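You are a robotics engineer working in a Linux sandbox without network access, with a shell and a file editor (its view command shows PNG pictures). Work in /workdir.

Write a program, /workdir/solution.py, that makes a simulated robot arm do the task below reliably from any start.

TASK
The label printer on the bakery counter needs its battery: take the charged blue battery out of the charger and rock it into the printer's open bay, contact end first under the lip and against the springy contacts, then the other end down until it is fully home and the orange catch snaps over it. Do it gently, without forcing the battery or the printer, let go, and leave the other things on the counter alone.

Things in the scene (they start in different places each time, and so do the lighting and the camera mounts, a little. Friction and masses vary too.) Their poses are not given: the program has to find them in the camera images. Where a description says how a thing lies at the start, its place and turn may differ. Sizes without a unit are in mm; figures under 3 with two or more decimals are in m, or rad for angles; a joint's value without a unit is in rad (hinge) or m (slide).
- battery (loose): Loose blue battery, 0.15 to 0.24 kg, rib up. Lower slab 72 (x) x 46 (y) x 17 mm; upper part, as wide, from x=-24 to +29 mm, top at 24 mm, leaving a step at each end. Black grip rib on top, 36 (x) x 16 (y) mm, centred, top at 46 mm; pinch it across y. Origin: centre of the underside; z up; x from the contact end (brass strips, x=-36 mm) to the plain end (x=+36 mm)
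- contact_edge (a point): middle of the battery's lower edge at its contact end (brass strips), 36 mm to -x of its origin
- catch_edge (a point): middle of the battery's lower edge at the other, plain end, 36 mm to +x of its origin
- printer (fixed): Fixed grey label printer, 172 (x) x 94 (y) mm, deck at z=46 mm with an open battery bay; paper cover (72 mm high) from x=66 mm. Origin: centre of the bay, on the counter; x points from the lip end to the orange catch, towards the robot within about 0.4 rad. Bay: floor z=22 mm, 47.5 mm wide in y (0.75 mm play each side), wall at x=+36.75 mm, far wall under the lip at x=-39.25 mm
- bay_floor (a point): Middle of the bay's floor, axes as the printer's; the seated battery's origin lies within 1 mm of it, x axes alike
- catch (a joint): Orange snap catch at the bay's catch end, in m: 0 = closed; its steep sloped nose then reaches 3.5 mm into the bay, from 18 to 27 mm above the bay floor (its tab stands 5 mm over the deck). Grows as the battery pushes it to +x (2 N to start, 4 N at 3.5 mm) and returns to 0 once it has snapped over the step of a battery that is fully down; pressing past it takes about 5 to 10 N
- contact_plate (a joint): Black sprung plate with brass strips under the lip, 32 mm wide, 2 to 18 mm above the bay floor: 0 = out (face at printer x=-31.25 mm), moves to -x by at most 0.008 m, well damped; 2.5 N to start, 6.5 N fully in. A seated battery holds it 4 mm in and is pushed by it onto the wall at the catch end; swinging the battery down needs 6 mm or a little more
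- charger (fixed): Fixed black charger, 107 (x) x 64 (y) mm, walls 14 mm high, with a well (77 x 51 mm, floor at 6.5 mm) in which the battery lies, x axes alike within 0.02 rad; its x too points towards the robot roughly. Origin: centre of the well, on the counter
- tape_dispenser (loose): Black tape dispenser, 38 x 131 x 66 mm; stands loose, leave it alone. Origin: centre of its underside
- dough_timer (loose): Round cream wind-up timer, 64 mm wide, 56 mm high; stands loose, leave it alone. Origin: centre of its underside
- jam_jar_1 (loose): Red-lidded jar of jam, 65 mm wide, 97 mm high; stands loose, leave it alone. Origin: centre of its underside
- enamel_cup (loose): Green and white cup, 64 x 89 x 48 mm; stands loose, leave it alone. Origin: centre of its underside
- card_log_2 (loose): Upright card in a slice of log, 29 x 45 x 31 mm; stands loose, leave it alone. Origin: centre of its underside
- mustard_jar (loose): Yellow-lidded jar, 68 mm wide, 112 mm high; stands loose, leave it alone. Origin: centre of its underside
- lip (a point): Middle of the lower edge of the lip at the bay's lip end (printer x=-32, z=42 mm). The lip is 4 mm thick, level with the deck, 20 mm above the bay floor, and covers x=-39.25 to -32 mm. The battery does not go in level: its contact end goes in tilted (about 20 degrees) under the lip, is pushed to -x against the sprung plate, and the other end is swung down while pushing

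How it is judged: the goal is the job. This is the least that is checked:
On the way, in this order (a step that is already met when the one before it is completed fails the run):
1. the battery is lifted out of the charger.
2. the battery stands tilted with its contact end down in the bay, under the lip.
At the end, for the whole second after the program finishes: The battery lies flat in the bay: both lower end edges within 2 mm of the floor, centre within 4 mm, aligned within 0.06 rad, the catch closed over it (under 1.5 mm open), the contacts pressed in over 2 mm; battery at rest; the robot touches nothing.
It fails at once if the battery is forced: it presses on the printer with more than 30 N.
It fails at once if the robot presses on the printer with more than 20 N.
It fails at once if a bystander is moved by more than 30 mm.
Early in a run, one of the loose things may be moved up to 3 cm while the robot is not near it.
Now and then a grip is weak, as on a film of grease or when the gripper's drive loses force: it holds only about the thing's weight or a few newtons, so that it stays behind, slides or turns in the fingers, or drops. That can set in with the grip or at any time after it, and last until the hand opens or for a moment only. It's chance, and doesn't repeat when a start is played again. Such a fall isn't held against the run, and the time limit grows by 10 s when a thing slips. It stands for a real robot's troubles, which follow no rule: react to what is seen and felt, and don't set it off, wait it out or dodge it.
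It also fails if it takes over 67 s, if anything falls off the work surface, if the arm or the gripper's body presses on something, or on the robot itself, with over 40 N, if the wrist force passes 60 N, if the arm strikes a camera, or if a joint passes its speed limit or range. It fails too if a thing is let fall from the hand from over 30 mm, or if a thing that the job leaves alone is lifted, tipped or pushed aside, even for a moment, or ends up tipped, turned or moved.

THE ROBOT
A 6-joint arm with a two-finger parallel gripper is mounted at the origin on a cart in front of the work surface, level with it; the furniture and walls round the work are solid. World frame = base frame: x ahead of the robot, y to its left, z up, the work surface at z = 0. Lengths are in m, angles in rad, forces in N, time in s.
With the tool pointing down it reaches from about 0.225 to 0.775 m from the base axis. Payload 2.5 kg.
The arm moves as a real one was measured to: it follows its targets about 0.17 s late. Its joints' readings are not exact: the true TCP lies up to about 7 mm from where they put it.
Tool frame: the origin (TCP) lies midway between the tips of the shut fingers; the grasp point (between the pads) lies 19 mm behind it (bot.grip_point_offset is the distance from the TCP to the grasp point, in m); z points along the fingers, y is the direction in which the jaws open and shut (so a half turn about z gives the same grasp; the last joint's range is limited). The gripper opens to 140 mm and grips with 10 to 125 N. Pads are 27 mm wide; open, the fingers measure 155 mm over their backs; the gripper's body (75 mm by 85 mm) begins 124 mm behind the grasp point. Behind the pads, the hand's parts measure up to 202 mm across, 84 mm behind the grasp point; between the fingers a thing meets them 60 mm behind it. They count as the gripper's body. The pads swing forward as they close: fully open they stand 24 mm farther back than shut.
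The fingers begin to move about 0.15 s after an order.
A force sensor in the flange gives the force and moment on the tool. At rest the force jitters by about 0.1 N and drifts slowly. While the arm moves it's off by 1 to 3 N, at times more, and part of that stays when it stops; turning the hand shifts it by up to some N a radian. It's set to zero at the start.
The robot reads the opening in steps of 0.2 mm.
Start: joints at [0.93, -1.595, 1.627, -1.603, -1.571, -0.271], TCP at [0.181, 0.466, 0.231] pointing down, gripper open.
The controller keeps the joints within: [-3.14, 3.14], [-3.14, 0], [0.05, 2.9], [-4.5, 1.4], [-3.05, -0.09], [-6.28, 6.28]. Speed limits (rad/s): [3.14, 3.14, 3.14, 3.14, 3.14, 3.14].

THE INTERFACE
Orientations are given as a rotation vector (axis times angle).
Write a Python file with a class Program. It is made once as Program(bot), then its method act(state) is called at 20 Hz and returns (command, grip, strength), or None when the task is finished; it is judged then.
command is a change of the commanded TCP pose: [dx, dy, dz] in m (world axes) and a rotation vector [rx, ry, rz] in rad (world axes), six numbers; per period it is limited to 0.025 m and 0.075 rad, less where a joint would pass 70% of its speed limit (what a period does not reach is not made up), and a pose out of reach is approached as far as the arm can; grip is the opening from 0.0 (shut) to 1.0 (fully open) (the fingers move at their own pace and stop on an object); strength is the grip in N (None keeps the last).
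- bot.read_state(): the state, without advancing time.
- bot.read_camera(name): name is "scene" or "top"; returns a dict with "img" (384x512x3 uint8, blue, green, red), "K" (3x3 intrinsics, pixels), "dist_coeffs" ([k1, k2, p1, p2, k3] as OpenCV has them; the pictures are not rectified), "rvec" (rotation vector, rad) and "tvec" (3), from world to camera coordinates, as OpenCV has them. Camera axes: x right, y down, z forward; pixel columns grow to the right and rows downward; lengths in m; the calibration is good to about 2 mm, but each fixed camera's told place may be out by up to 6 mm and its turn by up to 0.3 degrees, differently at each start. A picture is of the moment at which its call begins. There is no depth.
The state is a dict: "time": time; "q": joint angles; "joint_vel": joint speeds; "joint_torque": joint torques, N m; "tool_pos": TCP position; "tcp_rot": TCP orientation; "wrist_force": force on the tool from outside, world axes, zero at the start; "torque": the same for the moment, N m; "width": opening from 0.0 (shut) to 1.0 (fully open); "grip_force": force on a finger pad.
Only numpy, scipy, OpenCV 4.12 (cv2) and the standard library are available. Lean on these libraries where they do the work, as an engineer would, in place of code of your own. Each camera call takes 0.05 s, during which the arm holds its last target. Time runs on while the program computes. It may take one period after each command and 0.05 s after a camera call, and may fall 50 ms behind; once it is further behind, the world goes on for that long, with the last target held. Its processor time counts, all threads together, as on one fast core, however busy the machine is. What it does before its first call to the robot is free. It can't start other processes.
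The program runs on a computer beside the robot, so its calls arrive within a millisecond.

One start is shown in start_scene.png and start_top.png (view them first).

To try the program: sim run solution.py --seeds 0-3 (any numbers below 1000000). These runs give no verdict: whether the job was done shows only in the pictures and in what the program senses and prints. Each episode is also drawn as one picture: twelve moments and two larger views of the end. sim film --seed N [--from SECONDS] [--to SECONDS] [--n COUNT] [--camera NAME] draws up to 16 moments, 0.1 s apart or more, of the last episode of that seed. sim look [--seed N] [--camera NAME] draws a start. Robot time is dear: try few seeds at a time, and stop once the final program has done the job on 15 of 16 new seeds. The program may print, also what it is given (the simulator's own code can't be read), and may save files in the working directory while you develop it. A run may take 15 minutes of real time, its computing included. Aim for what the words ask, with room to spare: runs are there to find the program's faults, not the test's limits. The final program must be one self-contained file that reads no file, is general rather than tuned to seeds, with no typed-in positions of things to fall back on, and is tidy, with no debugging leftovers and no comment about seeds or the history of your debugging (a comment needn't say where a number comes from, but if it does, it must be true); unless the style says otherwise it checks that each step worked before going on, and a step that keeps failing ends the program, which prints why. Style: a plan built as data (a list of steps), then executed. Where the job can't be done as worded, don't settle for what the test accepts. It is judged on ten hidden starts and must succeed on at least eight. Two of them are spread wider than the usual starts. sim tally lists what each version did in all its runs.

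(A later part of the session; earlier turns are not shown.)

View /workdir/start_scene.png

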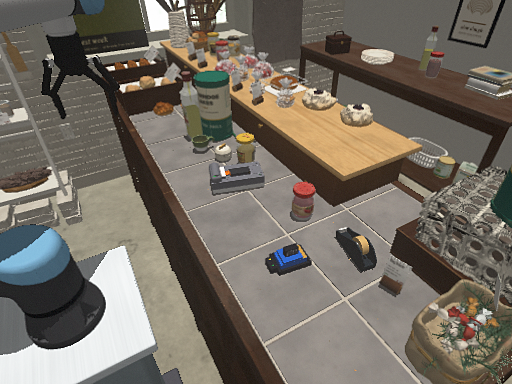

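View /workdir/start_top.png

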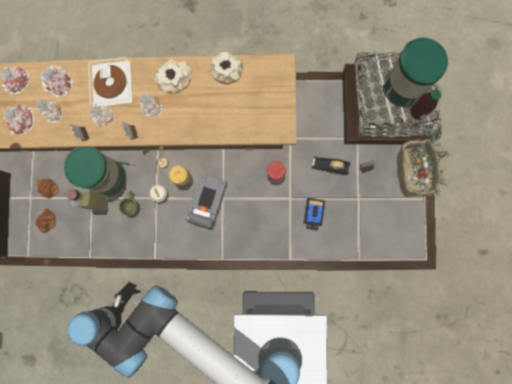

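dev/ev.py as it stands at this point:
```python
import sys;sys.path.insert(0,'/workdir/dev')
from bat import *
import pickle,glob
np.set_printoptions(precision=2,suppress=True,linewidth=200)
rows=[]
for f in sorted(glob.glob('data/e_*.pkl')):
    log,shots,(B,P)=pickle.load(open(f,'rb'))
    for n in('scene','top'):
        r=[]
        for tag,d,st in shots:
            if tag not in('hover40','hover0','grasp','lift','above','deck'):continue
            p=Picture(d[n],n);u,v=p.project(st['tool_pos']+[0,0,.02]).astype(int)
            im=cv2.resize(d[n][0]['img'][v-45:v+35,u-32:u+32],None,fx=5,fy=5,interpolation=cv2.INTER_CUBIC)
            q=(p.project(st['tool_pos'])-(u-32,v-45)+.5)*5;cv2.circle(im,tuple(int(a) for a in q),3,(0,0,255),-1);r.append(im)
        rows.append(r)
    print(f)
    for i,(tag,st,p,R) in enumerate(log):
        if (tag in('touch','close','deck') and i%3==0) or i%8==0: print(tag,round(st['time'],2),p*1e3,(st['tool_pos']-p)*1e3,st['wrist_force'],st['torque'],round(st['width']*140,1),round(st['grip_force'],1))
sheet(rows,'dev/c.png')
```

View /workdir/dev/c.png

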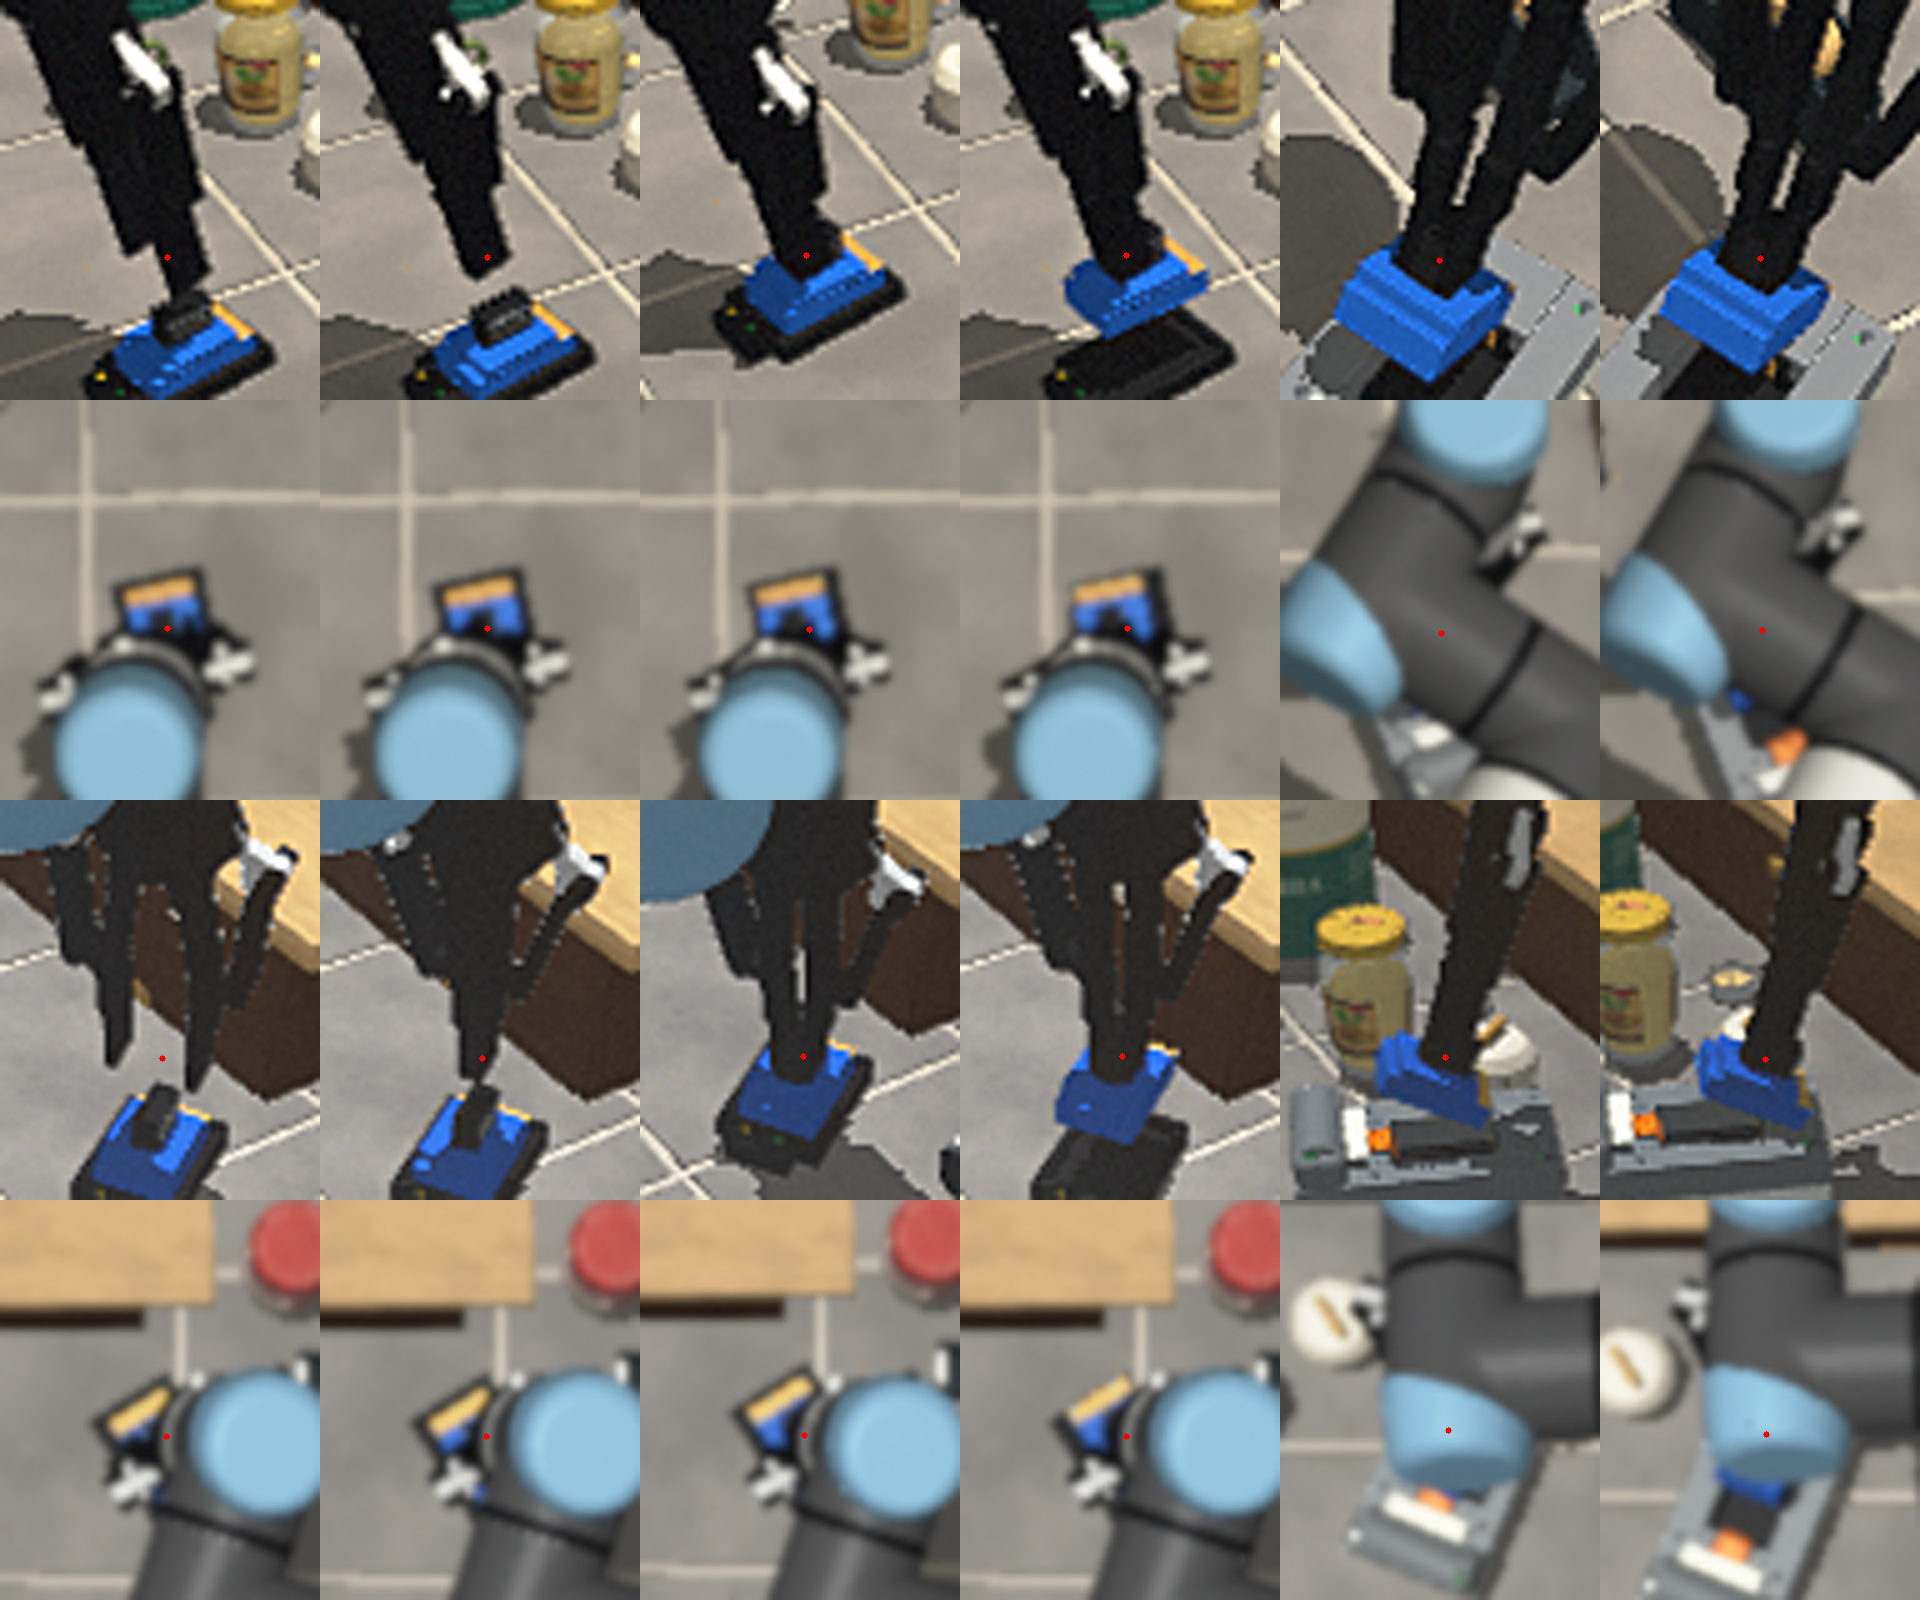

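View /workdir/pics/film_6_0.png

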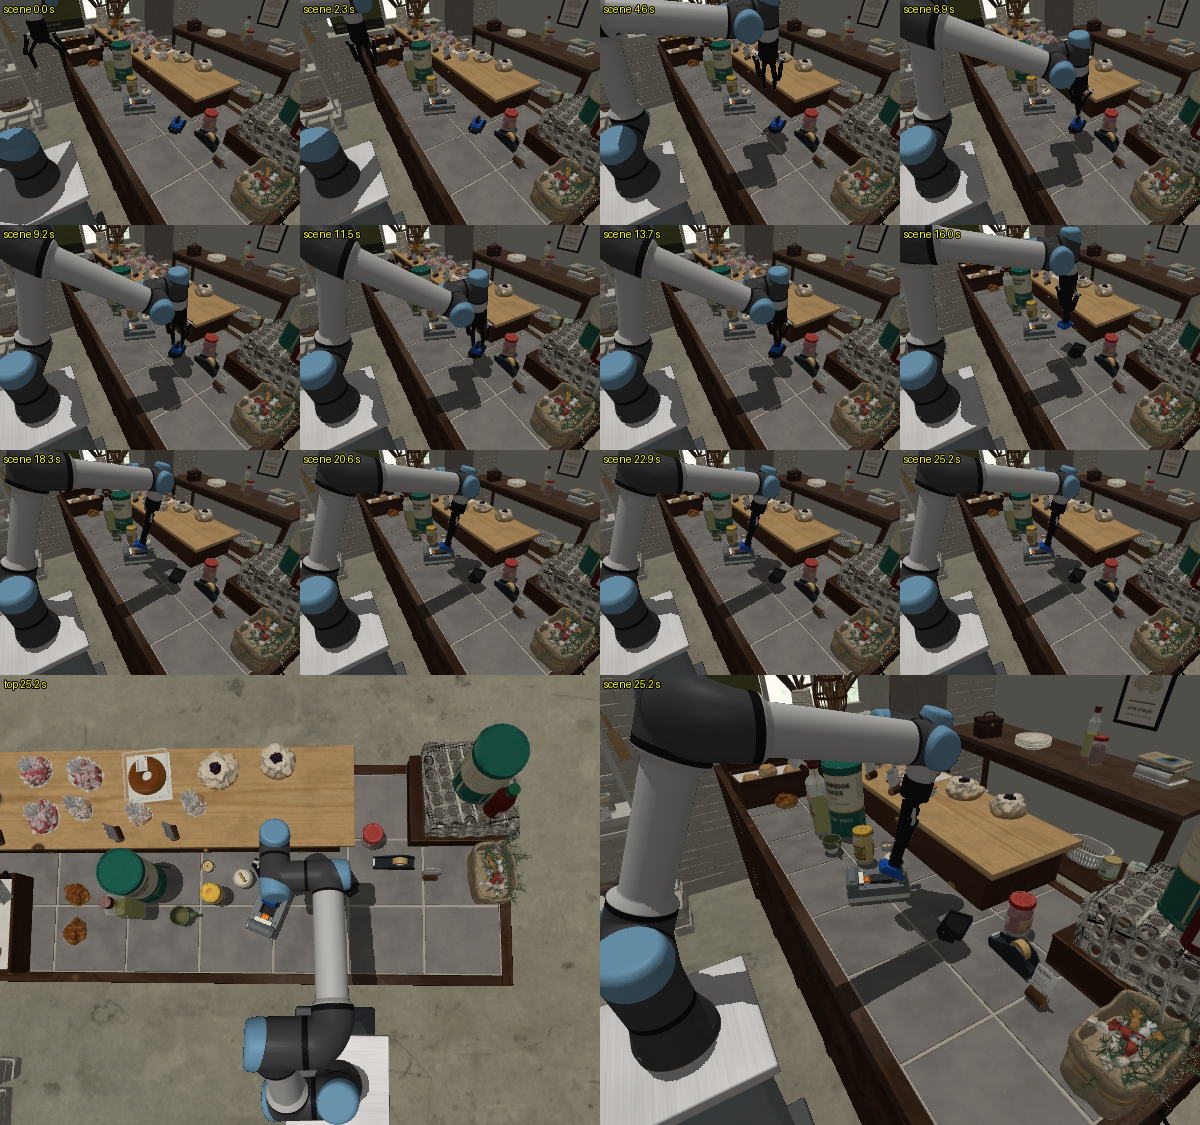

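```bash
cd /workdir; cat > dev/p1.py <<'E'
"""Rock the charged battery into the label printer's bay.

The cameras give poses to a few millimetres: box models are rendered and fitted to the
pictures, and the fingers are fitted too, which ties the scene camera to the arm. The last
millimetres are found by touch. The job is the list PLAN, which Program executes.
"""
from collections import namedtuple

import cv2
import numpy as np
from scipy.spatial.transform import Rotation

MM = 1e-3
DT = 0.05
X, Y, Z = np.eye(3)


# ---------------------------------------------------------------- poses

def turn(vector):
    return Rotation.from_rotvec(vector).as_matrix()


def rotvec(matrix):
    return Rotation.from_matrix(matrix).as_rotvec()


def unit(vector):
    return vector / np.linalg.norm(vector)


class Pose:
    """A rigid transform: a @ b composes, pose(points) maps points."""

    def __init__(self, p=(0, 0, 0), R=np.eye(3)):
        self.p, self.R = np.array(p, float), R

    def __matmul__(self, other):
        return Pose(self(other.p), self.R @ other.R)

    def __call__(self, points):
        return np.asarray(points) @ self.R.T + self.p

    def inv(self):
        return Pose(-self.R.T @ self.p, self.R.T)

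    def shifted(self, offset):
        return Pose(self.p + offset, self.R)

    @property
    def yaw(self):
        return np.arctan2(self.R[1, 0], self.R[0, 0])

    @property
    def tilt(self):
        """How far the x axis points upwards."""
        return np.arcsin(np.clip(self.R[2, 0], -1, 1))


def level(x, y, yaw, z=0.0):
    return Pose((x, y, z), turn(yaw * Z))


# ---------------------------------------------------------------- box models
# A box is (material, x0, x1, y0, y1, z0, z1) in mm. Material 0 is the background.

BLUE, BRASS, BLACK, FINGER, IGNORED, CASE, BASE, BAY, PLATE, CATCH, PAPER = range(1, 12)

BATTERY = [(BLUE, -36, 36, -23, 23, 0, 17), (BLUE, -24, 29, -23, 23, 17, 24),
           (BLACK, -18, 18, -8, 8, 24, 46), (BRASS, -36.1, -24.5, -23, 23, 16.8, 17.6)]
CHARGER = [(BLACK, -44.5, 45, -32, 32, -6.5, 7.5), (BLACK, 45, 62, -19, 19, -6.5, 10)]  # round the battery
PRINTER = [(CASE, -72, 100, 23.75, 47, 21, 46), (CASE, -72, 100, -47, -23.75, 21, 46),
           (CASE, -72, -32, -24, 24, 42, 46), (CASE, -72, -39.25, -24, 24, 21, 46),
           (CASE, 36.75, 100, -24, 24, 21, 46), (BASE, -72, 100, -47, 47, 2, 21),
           (BAY, -39, 36.7, -23.7, 23.7, 20, 22), (BAY, -39, 36.7, 23.7, 24, 22, 45.9),
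           (BAY, -39, 36.7, -24, -23.7, 22, 45.9), (PLATE, -39, -31.25, -16, 16, 24, 40),
           (CATCH, 35.5, 50.5, -11.6, 11.6, 40, 48), (PAPER, 52.3, 65, -28, 28, 55.5, 56.5),
           (IGNORED, 66, 98, -44, 44, 46, 70)]


def finger_boxes(gap, d=(13.5,6,9,12,0)):
    """The two fingers in the tool frame, `gap` mm apart; the linkage above them is ignored."""
    boxes = [(IGNORED, -22, 22, -gap / 2 - 35, gap / 2 + 35, -130, -58)]
    for thick, z0, z1 in ((d[1], -18, 0), (d[2], -36, -18), (d[3], -58, -36)):
        for y0, y1 in ((gap / 2+d[4], gap / 2 + thick), (-gap / 2 - thick, -gap / 2-d[4])):
            boxes.append((FINGER, -d[0], d[0], y0, y1, z0, z1))
    return boxes


# ---------------------------------------------------------------- vision

class Picture:
    """One camera's picture with its calibration; `shift` corrects the camera's told place."""

    def __init__(self, name, shot, shift=(0, 0, 0)):
        self.name = name
        self.img = shot["img"].astype(np.float32)
        self.K, self.dist = shot["K"], shot["dist_coeffs"]
        self.pose = Pose(shot["tvec"], turn(shot["rvec"])).inv().shifted(shift)

    def project(self, points):
        local = self.pose.inv()(np.reshape(points, (-1, 3)))
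        return cv2.projectPoints(local, np.zeros(3), np.zeros(3), self.K, self.dist)[0][:, 0]

    def rays(self, pixels):
        flat = cv2.undistortPoints(np.reshape(pixels, (-1, 1, 2)).astype(float), self.K, self.dist)[:, 0]
        return np.c_[flat, np.ones(len(flat))] @ self.pose.R.T

    def on_plane(self, pixels, z):
        rays = self.rays(pixels)
        return self.pose.p + rays * ((z - self.pose.p[2]) / rays[:, 2:])


def shadowless(img):
    """Blueness and blackness: two channels that cast shadows change little."""
    value = img.max(axis=2)
    return np.dstack([300 * (img[..., 0] - img[..., 2]) / (value + 100), 2 * np.minimum(value, 70)])


class Patch:
    """The part of a picture round some bodies, each a (pose, boxes), to compare renderings with.

    Every face takes the colour that explains the picture best. With a `background` picture
    the shadowless channels are compared, and the background shows between the bodies;
    without one, only the colours inside the bodies' outline.
    """
    SUBSAMPLES = 2
    BLUR = {"top": (0.6, 1.05), "scene": (0.9, 0.8)}  # px, of the picture and of the rendering
    OUTLIER = 15.0  # grey levels

    def __init__(self, picture, bodies, margin, background=None):
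        corners = [pose(MM * np.array([x, y, z])) for pose, boxes in bodies for b in boxes
                   if b[0] != IGNORED for x in b[1:3] for y in b[3:5] for z in b[5:7]]
        pixels = picture.project(corners)
        limit = np.array(picture.img.shape[1::-1])
        lo = np.clip(pixels.min(0).astype(int) - margin, 0, limit - 8)
        hi = np.clip(pixels.max(0).astype(int) + margin + 1, lo + 8, limit)
        window = np.s_[lo[1]:hi[1], lo[0]:hi[0]]
        self.size = tuple(int(n) for n in hi - lo)
        blur, self.blur = self.BLUR[picture.name]
        seen, self.back = picture.img[window], None
        if background is not None:
            seen = shadowless(seen)
            self.back = cv2.GaussianBlur(shadowless(background[window]), (0, 0), blur)
        self.seen = cv2.GaussianBlur(seen, (0, 0), blur)
        n = self.SUBSAMPLES
        grid = np.dstack(np.meshgrid(*[np.arange(n * s) for s in self.size]))
        self.shape = grid.shape[:2]
        jitter = np.random.default_rng(0).random(grid.shape)
        self.rays = picture.rays(lo - 0.5 + (grid + jitter) / n).T.astype(np.float32)
        self.eye = picture.pose.p

    def render(self, bodies):
        """Ray-cast the boxes. A sample's label is 3 * material + the axis of the face it hits."""
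        depth = np.full(self.rays.shape[1], np.inf, np.float32)
        labels = np.zeros(len(depth), np.uint8)
        for pose, boxes in bodies:
            eye = pose.inv()(self.eye)
            inverse = 1 / (pose.R.T.astype(np.float32) @ self.rays + 1e-12)
            for material, *extent in boxes:
                slab = (MM * np.reshape(extent, (3, 2)) - eye[:, None]).astype(np.float32)
                t0, t1 = slab[:, :1] * inverse, slab[:, 1:] * inverse
                entries = np.minimum(t0, t1)
                entry = entries.max(0)
                hit = (entry < np.maximum(t0, t1).min(0)) & (entry < depth)
                depth[hit] = entry[hit]
                labels[hit] = 3 * material + entries[:, hit].argmax(0)
        return labels.reshape(self.shape)

    def soften(self, samples):
        pixels = cv2.resize(samples.astype(np.float32), self.size, interpolation=cv2.INTER_AREA)
        return cv2.GaussianBlur(pixels, (0, 0), self.blur)

    def paint(self, labels, palette):
        painted = self.soften(palette[labels])
        if self.back is not None:
            painted += self.soften(labels == 0)[..., None] * self.back
        return painted

    def compare(self, labels):
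        """Palette, residual and weight of each pixel, and the share of badly explained ones."""
        skipped = labels // 3 == IGNORED
        if self.back is None:
            skipped |= labels == 0
        used = self.soften(skipped) < 0.1
        palette = np.zeros((3 * PAPER + 3, self.seen.shape[2]), np.float32)
        target = (self.seen - self.paint(labels, palette))[used]
        faces = np.unique(labels[labels > 0]) if self.back is not None else np.unique(labels)
        cover = np.stack([self.soften(labels == face)[used] for face in faces], 1)
        usual = USUAL[faces // 3] if self.back is not None else np.full((len(faces), 3), 128.0)
        trust = 1.0 if self.back is not None else 0.02
        weight = np.ones(len(target))
        for _ in range(3):
            weighted = cover.T * weight
            palette[faces] = np.linalg.solve(weighted @ cover + trust * np.eye(len(faces)),
                                             weighted @ target + trust * usual)
            residual = target - cover @ palette[faces]
            weight = 1 / (1 + (residual ** 2).mean(1) / self.OUTLIER ** 2)
        self.last=labels,palette,used
        return palette, used, residual, weight, cover.sum(1)


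USUAL = np.zeros((PAPER + 1, 2)) + (0, 60)
USUAL[BLUE], USUAL[BRASS] = (140, 140), (-110, 140)


def fit(patches, place, steps, spread, rounds=8):
    """Robust Gauss-Newton fit of the bodies place(x) to the patches, from x = 0.

    `steps` are changes of x that move the rendering by about a pixel; `spread` is the
    standard deviation of x before looking. Returns x and the misfit, from 0 to 1.
    """
    steps = np.array(steps, float)
    x = np.zeros(len(steps))
    for n in range(rounds):
        hessian = np.diag((steps / spread) ** 2)
        gradient = -hessian @ (x / steps)
        h = 1.0 if n < rounds / 2 else 0.5
        misfit = 0.0
        for patch in patches:
            palette, used, residual, weight, inside = patch.compare(patch.render(place(x)))
            jacobian = np.stack([(patch.paint(patch.render(place(x + h * e)), palette)
                                  - patch.paint(patch.render(place(x - h * e)), palette))[used].ravel()
                                 for e in np.diag(steps)]) / (2 * h)
            weighted = jacobian * np.repeat(weight, residual.shape[1]) / 40.0 ** 2
            hessian += weighted @ jacobian.T
            gradient += weighted @ residual.ravel()
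            misfit += (1 - weight) @ inside / (inside.sum() + 1e-9) / len(patches)
        x += steps * np.clip(1.3 * np.linalg.solve(hessian, gradient), -2, 2)
    return x, misfit
E
cat > dev/util.py <<'E'
import cv2,numpy as np
np.set_printoptions(precision=2,suppress=True,linewidth=200)
def show(p,f=5):
    lab,pal,mask=p.last;m=p.paint(lab,pal);s=p.seen
    def c(a): return a if a.shape[2]==3 else np.dstack([a[...,1]+a[...,0]*.7,a[...,1],a[...,1]-a[...,0]*.7])
    o=np.hstack([c(s),c(m),(128+1.5*c(s-m))*mask[...,None]]).clip(0,255).astype('uint8');return cv2.resize(o,None,fx=f,fy=f,interpolation=cv2.INTER_NEAREST)
def sheet(rows,fn):
    def pad(a,h,w): return cv2.copyMakeBorder(a,0,h-a.shape[0],0,w-a.shape[1],0)
    rows=[np.hstack([pad(a,max(b.shape[0] for b in r),a.shape[1]) for a in r]) for r in rows]
    cv2.imwrite(fn,np.vstack([pad(a,a.shape[0],max(b.shape[1] for b in rows)) for a in rows]))
E
cat > dev/t1.py <<'E'
import sys;sys.path.insert(0,'/workdir/dev')
from p1 import *;from util import *
import pickle,glob,time
rows=[];DOWN=np.diag([-1.,1,-1])
for f in sorted(glob.glob('data/e_*.pkl')):
    log,shots,(B,P)=pickle.load(open(f,'rb'));B=Pose(*B);ref=Picture('scene',shots[0][1]['scene'][0]).img
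    r=[];r2=[];r3=[]
    for tag,d,st in shots[1:]:
        pic=Picture('scene',d['scene'][0]);T=Pose(st['tool_pos'],turn(st['tcp_rot']))
        ray=unit(T.p-pic.pose.p);u=unit(np.cross(ray,Z));v=np.cross(u,ray)
        if tag.startswith('hover'):
            gap=40 if tag=='hover40' else 0
            p=Patch(pic,[(T,finger_boxes(gap))],7,ref);t=time.time()
            x,m=fit([p],lambda x:[(T.shifted(x[0]*u+x[1]*v),finger_boxes(gap))],[.002,.002],.01,10);print(tag,x*1e3,m,time.time()-t)
            T=T.shifted(x[0]*u+x[1]*v);D=np.array((13.5,6,9,12,0))
            x,m=fit([p],lambda x:[(T.shifted(x[0]*u+x[1]*v),finger_boxes(gap,D+x[2:]))],[.002,.002]+[2]*5,np.array([.01]*2+[3]*5),10);print('   ',x[:2]*1e3,D+x[2:],m)
            r.append(show(p))
        elif tag in('lift','above','above2','deck'):
            G=Pose((0,0,.027),turn(.2*Y)@DOWN).inv()
            def pl(x):
                H=T.shifted(x[0]*u+x[1]*v);return [(H,finger_boxes(16)),(H@G@Pose((x[2],0,x[3]+.03),turn(x[4]*Y))@Pose((0,0,-.03)),BATTERY)]
            p=Patch(pic,pl(np.zeros(5)),7,ref);t=time.time()
            x,m=fit([p],pl,[.002]*4+[.05],np.array([.01]*4+[.2]),12);print(tag,x*1e3,m,time.time()-t);(r2 if len(r2)<2 else r3).append(show(p))
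    rows+=[r,r2,r3]
sheet(rows,'dev/c.png')
E
python3 dev/t1.py
```

View /workdir/dev/c.png

```text
hover40 [-0.93 -3.36] 0.124286376 0.040178537368774414
    [-0.6   0.48] [12.01  7.47  8.41 12.01  0.8 ] 0.06669781
hover0 [-1.67 -3.71] 0.11601453 0.02877068519592285
    [0.8  0.11] [11.93  6.4   7.4  11.98  0.09] 0.043363716
lift [-0.31 -2.53 -4.09 -2.63  8.55] 0.19908977 0.16250324249267578
above [  0.36   0.14  -4.63  -3.84 -10.32] 0.1814873 0.288541316986084
above2 [  0.64  -0.35  -3.53  -4.01 -34.51] 0.17917617 0.28641533851623535
deck [  0.13  -1.2   -4.94  -3.36 -34.87] 0.1814593 0.2829737663269043
hover40 [-1.89 -0.03] 0.12097445 0.03688335418701172
    [ 0.01 -0.47] [13.57  7.09  6.9   9.83  0.87] 0.060545433
hover0 [-1.68 -0.58] 0.08158636 0.02519965171813965
    [-0.11 -0.31] [13.03  6.35  7.26 10.76 -0.17] 0.05277625
lift [-0.33  2.23  4.23 -2.62  3.78] 0.14476405 0.14423370361328125
above [ -1.93   0.49  -2.85  -1.09 -18.81] 0.10955894 0.13573575019836426
above2 [ -0.17  -0.2   -1.21  -1.45 -14.3 ] 0.108106084 0.14007091522216797
deck [ -1.46   0.01  -2.24  -1.19 -13.05] 0.11919156 0.1395397186279297
```

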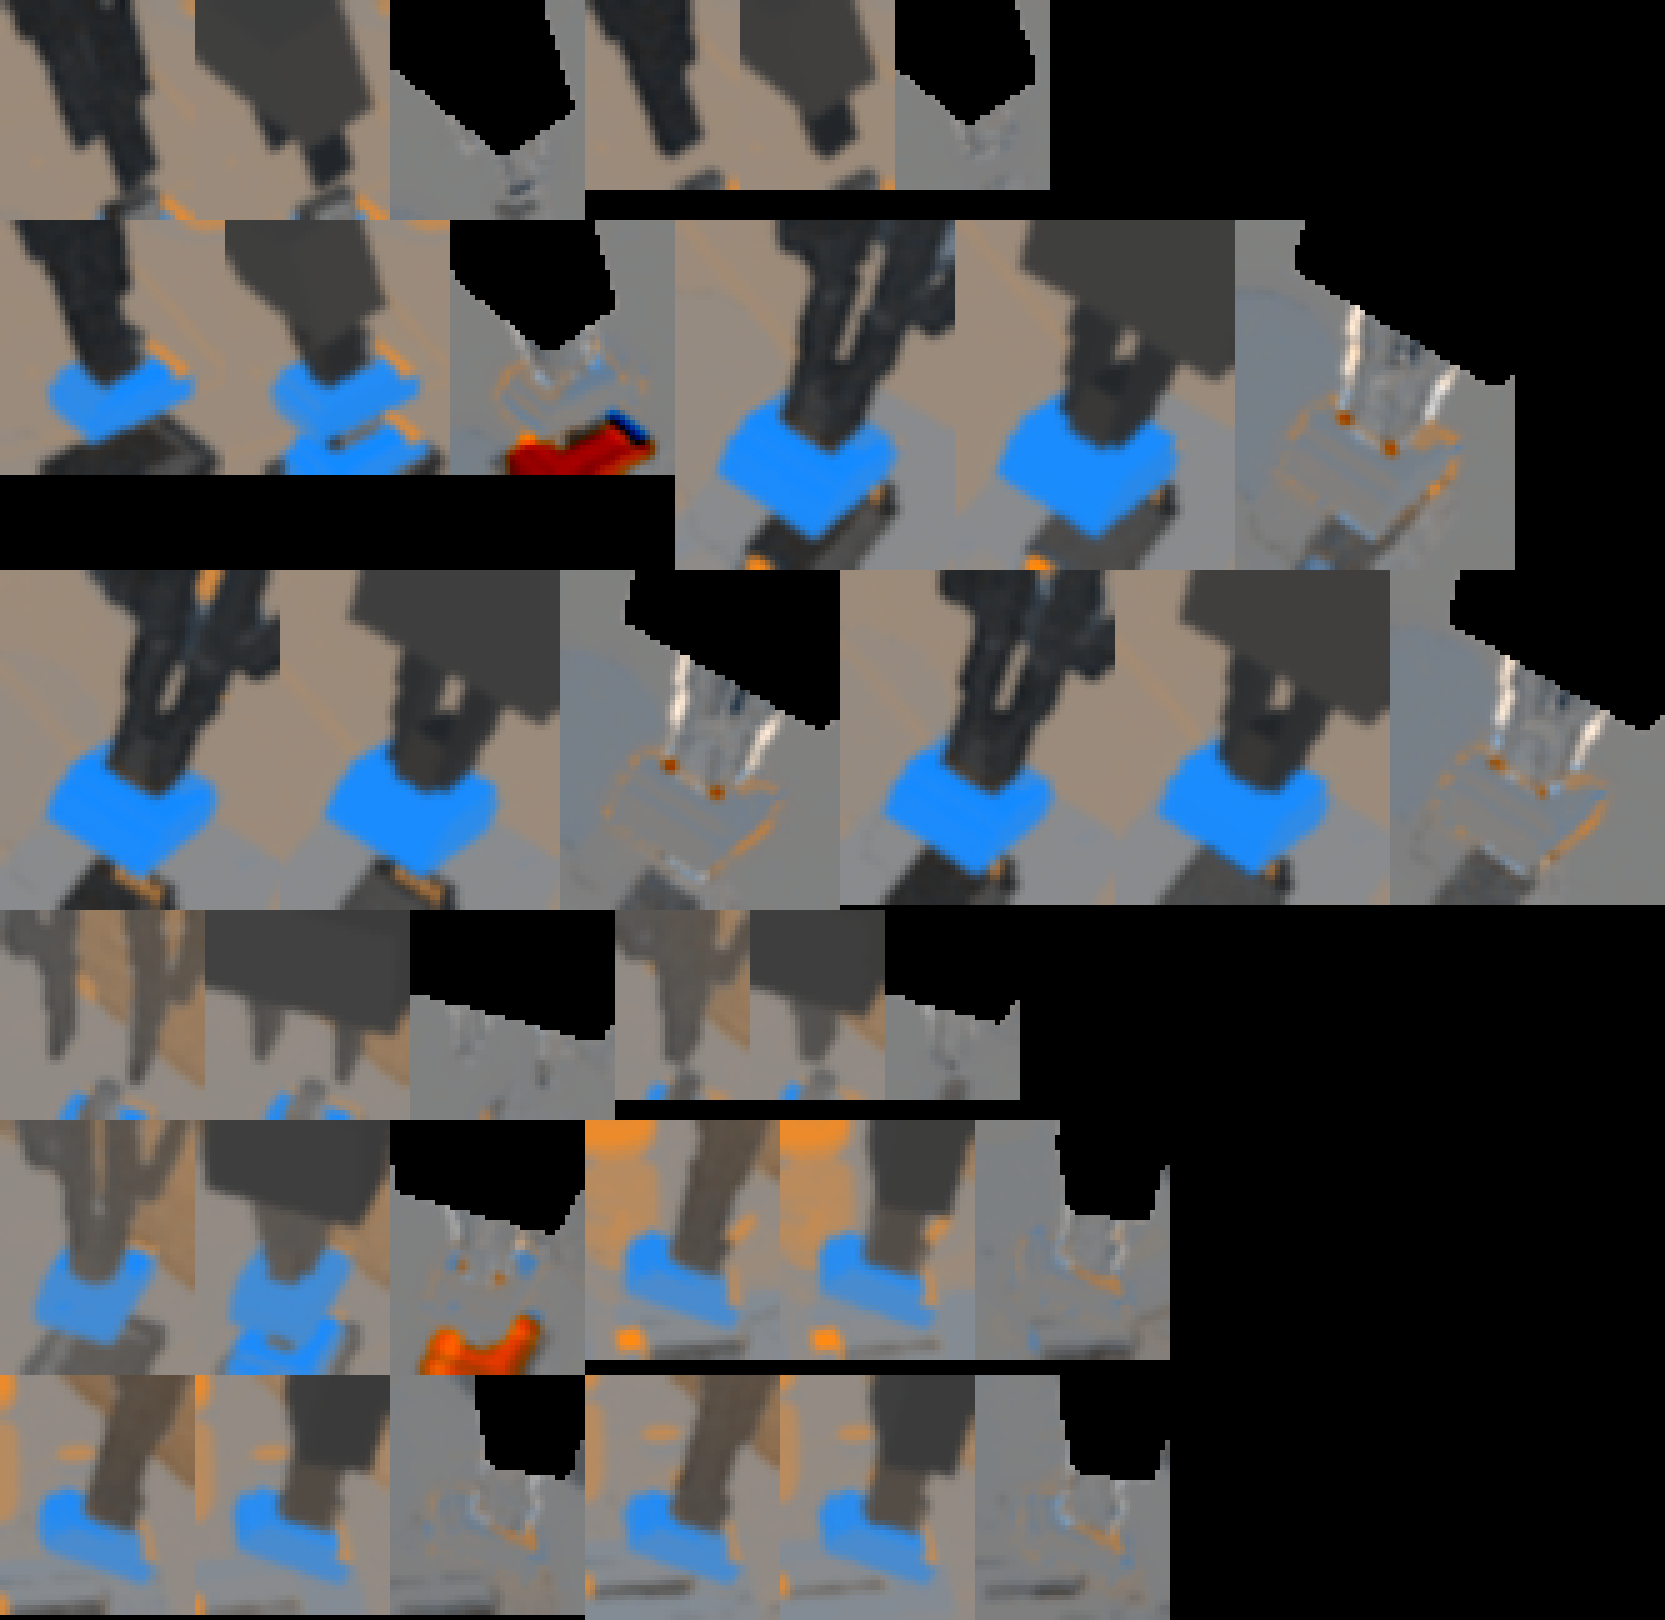

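```bash
cd /workdir; cat > dev/t2.py <<'E'
import sys;sys.path.insert(0,'/workdir/dev')
from p1 import *;from util import *
import pickle,glob,time
from scipy.optimize import least_squares
DOWN=np.diag([-1.,1,-1])
def fb(gap,d,held):
    w,t1,t2,t3,tip,g1,g2,g3=d
    boxes=[(IGNORED,-17,17,-gap/2-20,gap/2+20,-130,-66)]
    for t,z0,z1,g in((t1,-18,tip,g1),(t2,-40,-18,g2),(t3,-66,-40,g3)):
        h=(g if held else gap)/2
        boxes+=[(FINGER,-w,w,h,h+t,z0,z1),(FINGER,-w,w,-h-t,-h,z0,z1)]
    return boxes
D=np.array([13,6.5,7.5,11,0,14,12,11.]);items=[]
for f in sorted(glob.glob('data/e_*.pkl')):
    log,shots,(B,P)=pickle.load(open(f,'rb'));ref=Picture('scene',shots[0][1]['scene'][0]).img
    for tag,d,st in shots[1:]:
        if tag in('touch','grasp'):continue
        pic=Picture('scene',d['scene'][0]);T=Pose(st['tool_pos'],turn(st['tcp_rot']))
        ray=unit(T.p-pic.pose.p);u=unit(np.cross(ray,Z));v=np.cross(u,ray)
        def pl(x,D,T=T,u=u,v=v,tag=tag):
            H=T.shifted(x[0]*u+x[1]*v)
            if tag[0]=='h': return [(H.shifted(-H.R[:,2]*.0012*(tag=='hover40')),fb(40*(tag=='hover40'),D,0))]
            G=Pose((0,0,.027),turn(.2*Y)@DOWN).inv()
            return [(H,fb(14,D,1)),(H@G@Pose((x[2],0,x[3]+.03),turn(x[4]*Y))@Pose((0,0,-.03)),BATTERY)]
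        items.append([tag,Patch(pic,pl(np.zeros(5),D),7,ref),pl,np.zeros(5)])
for it in range(5):
    dd=[]
    for e in items:
        tag,p,pl,x0=e
        x,m=fit([p],lambda x:pl(x0+x[:5],D+x[5:]),[.002]*4+[.05]+[2]*8,np.array([.01]*4+[.2]+[1.]*8),6);dd.append(x[5:])
    D=D+np.mean(dd,0)*1.3;print(D)
    for e in items:
        tag,p,pl,x0=e
        x,m=fit([p],lambda x:pl(x0+x,D),[.002]*4+[.05],np.array([.01]*4+[.2]),8);e[3]=x0+x
        if it==4:print(tag,e[3]*1e3,m)
S=[show(e[1],4) for e in items];sheet([S[i:i+3] for i in range(0,12,3)],'dev/c.png')
E
python3 dev/t2.py
```

View /workdir/dev/c.png

```text
[12.24  6.46  7.3  10.77 -0.01 13.88 12.02 11.09]
[11.94  6.5   7.32 10.6  -0.11 13.77 11.96 11.25]
[11.82  6.61  7.34 10.48 -0.18 13.62 11.89 11.38]
[11.79  6.68  7.38 10.42 -0.24 13.51 11.83 11.5 ]
[11.8   6.72  7.41 10.37 -0.27 13.36 11.76 11.64]
hover40 [-0.65 -4.25  0.    0.    0.  ] 0.080573894
hover0 [-0.62 -3.51  0.    0.    0.  ] 0.051326603
lift [-0.97 -2.47 -4.61 -3.41 30.29] 0.1681696
above [ -0.98  -3.48  -6.75  -1.16 -40.1 ] 0.110517174
above2 [ -0.85  -4.22  -7.    -1.23 -42.78] 0.11195248
deck [ -0.93  -4.33  -6.86  -0.73 -38.38] 0.11789273
hover40 [-1.96 -3.15  0.    0.    0.  ] 0.10721541
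hover0 [-1.81 -2.9   0.    0.    0.  ] 0.049368426
lift [ -1.52  -1.75   0.53  -0.48 -13.18] 0.12219791
above [ -0.94  -1.09  -1.15  -0.06 -44.32] 0.08822643
above2 [ -0.07   1.39  -1.81  -3.33 -31.77] 0.0919518
deck [  4.12  15.03  -4.87 -19.65 -28.32] 0.11212345
```

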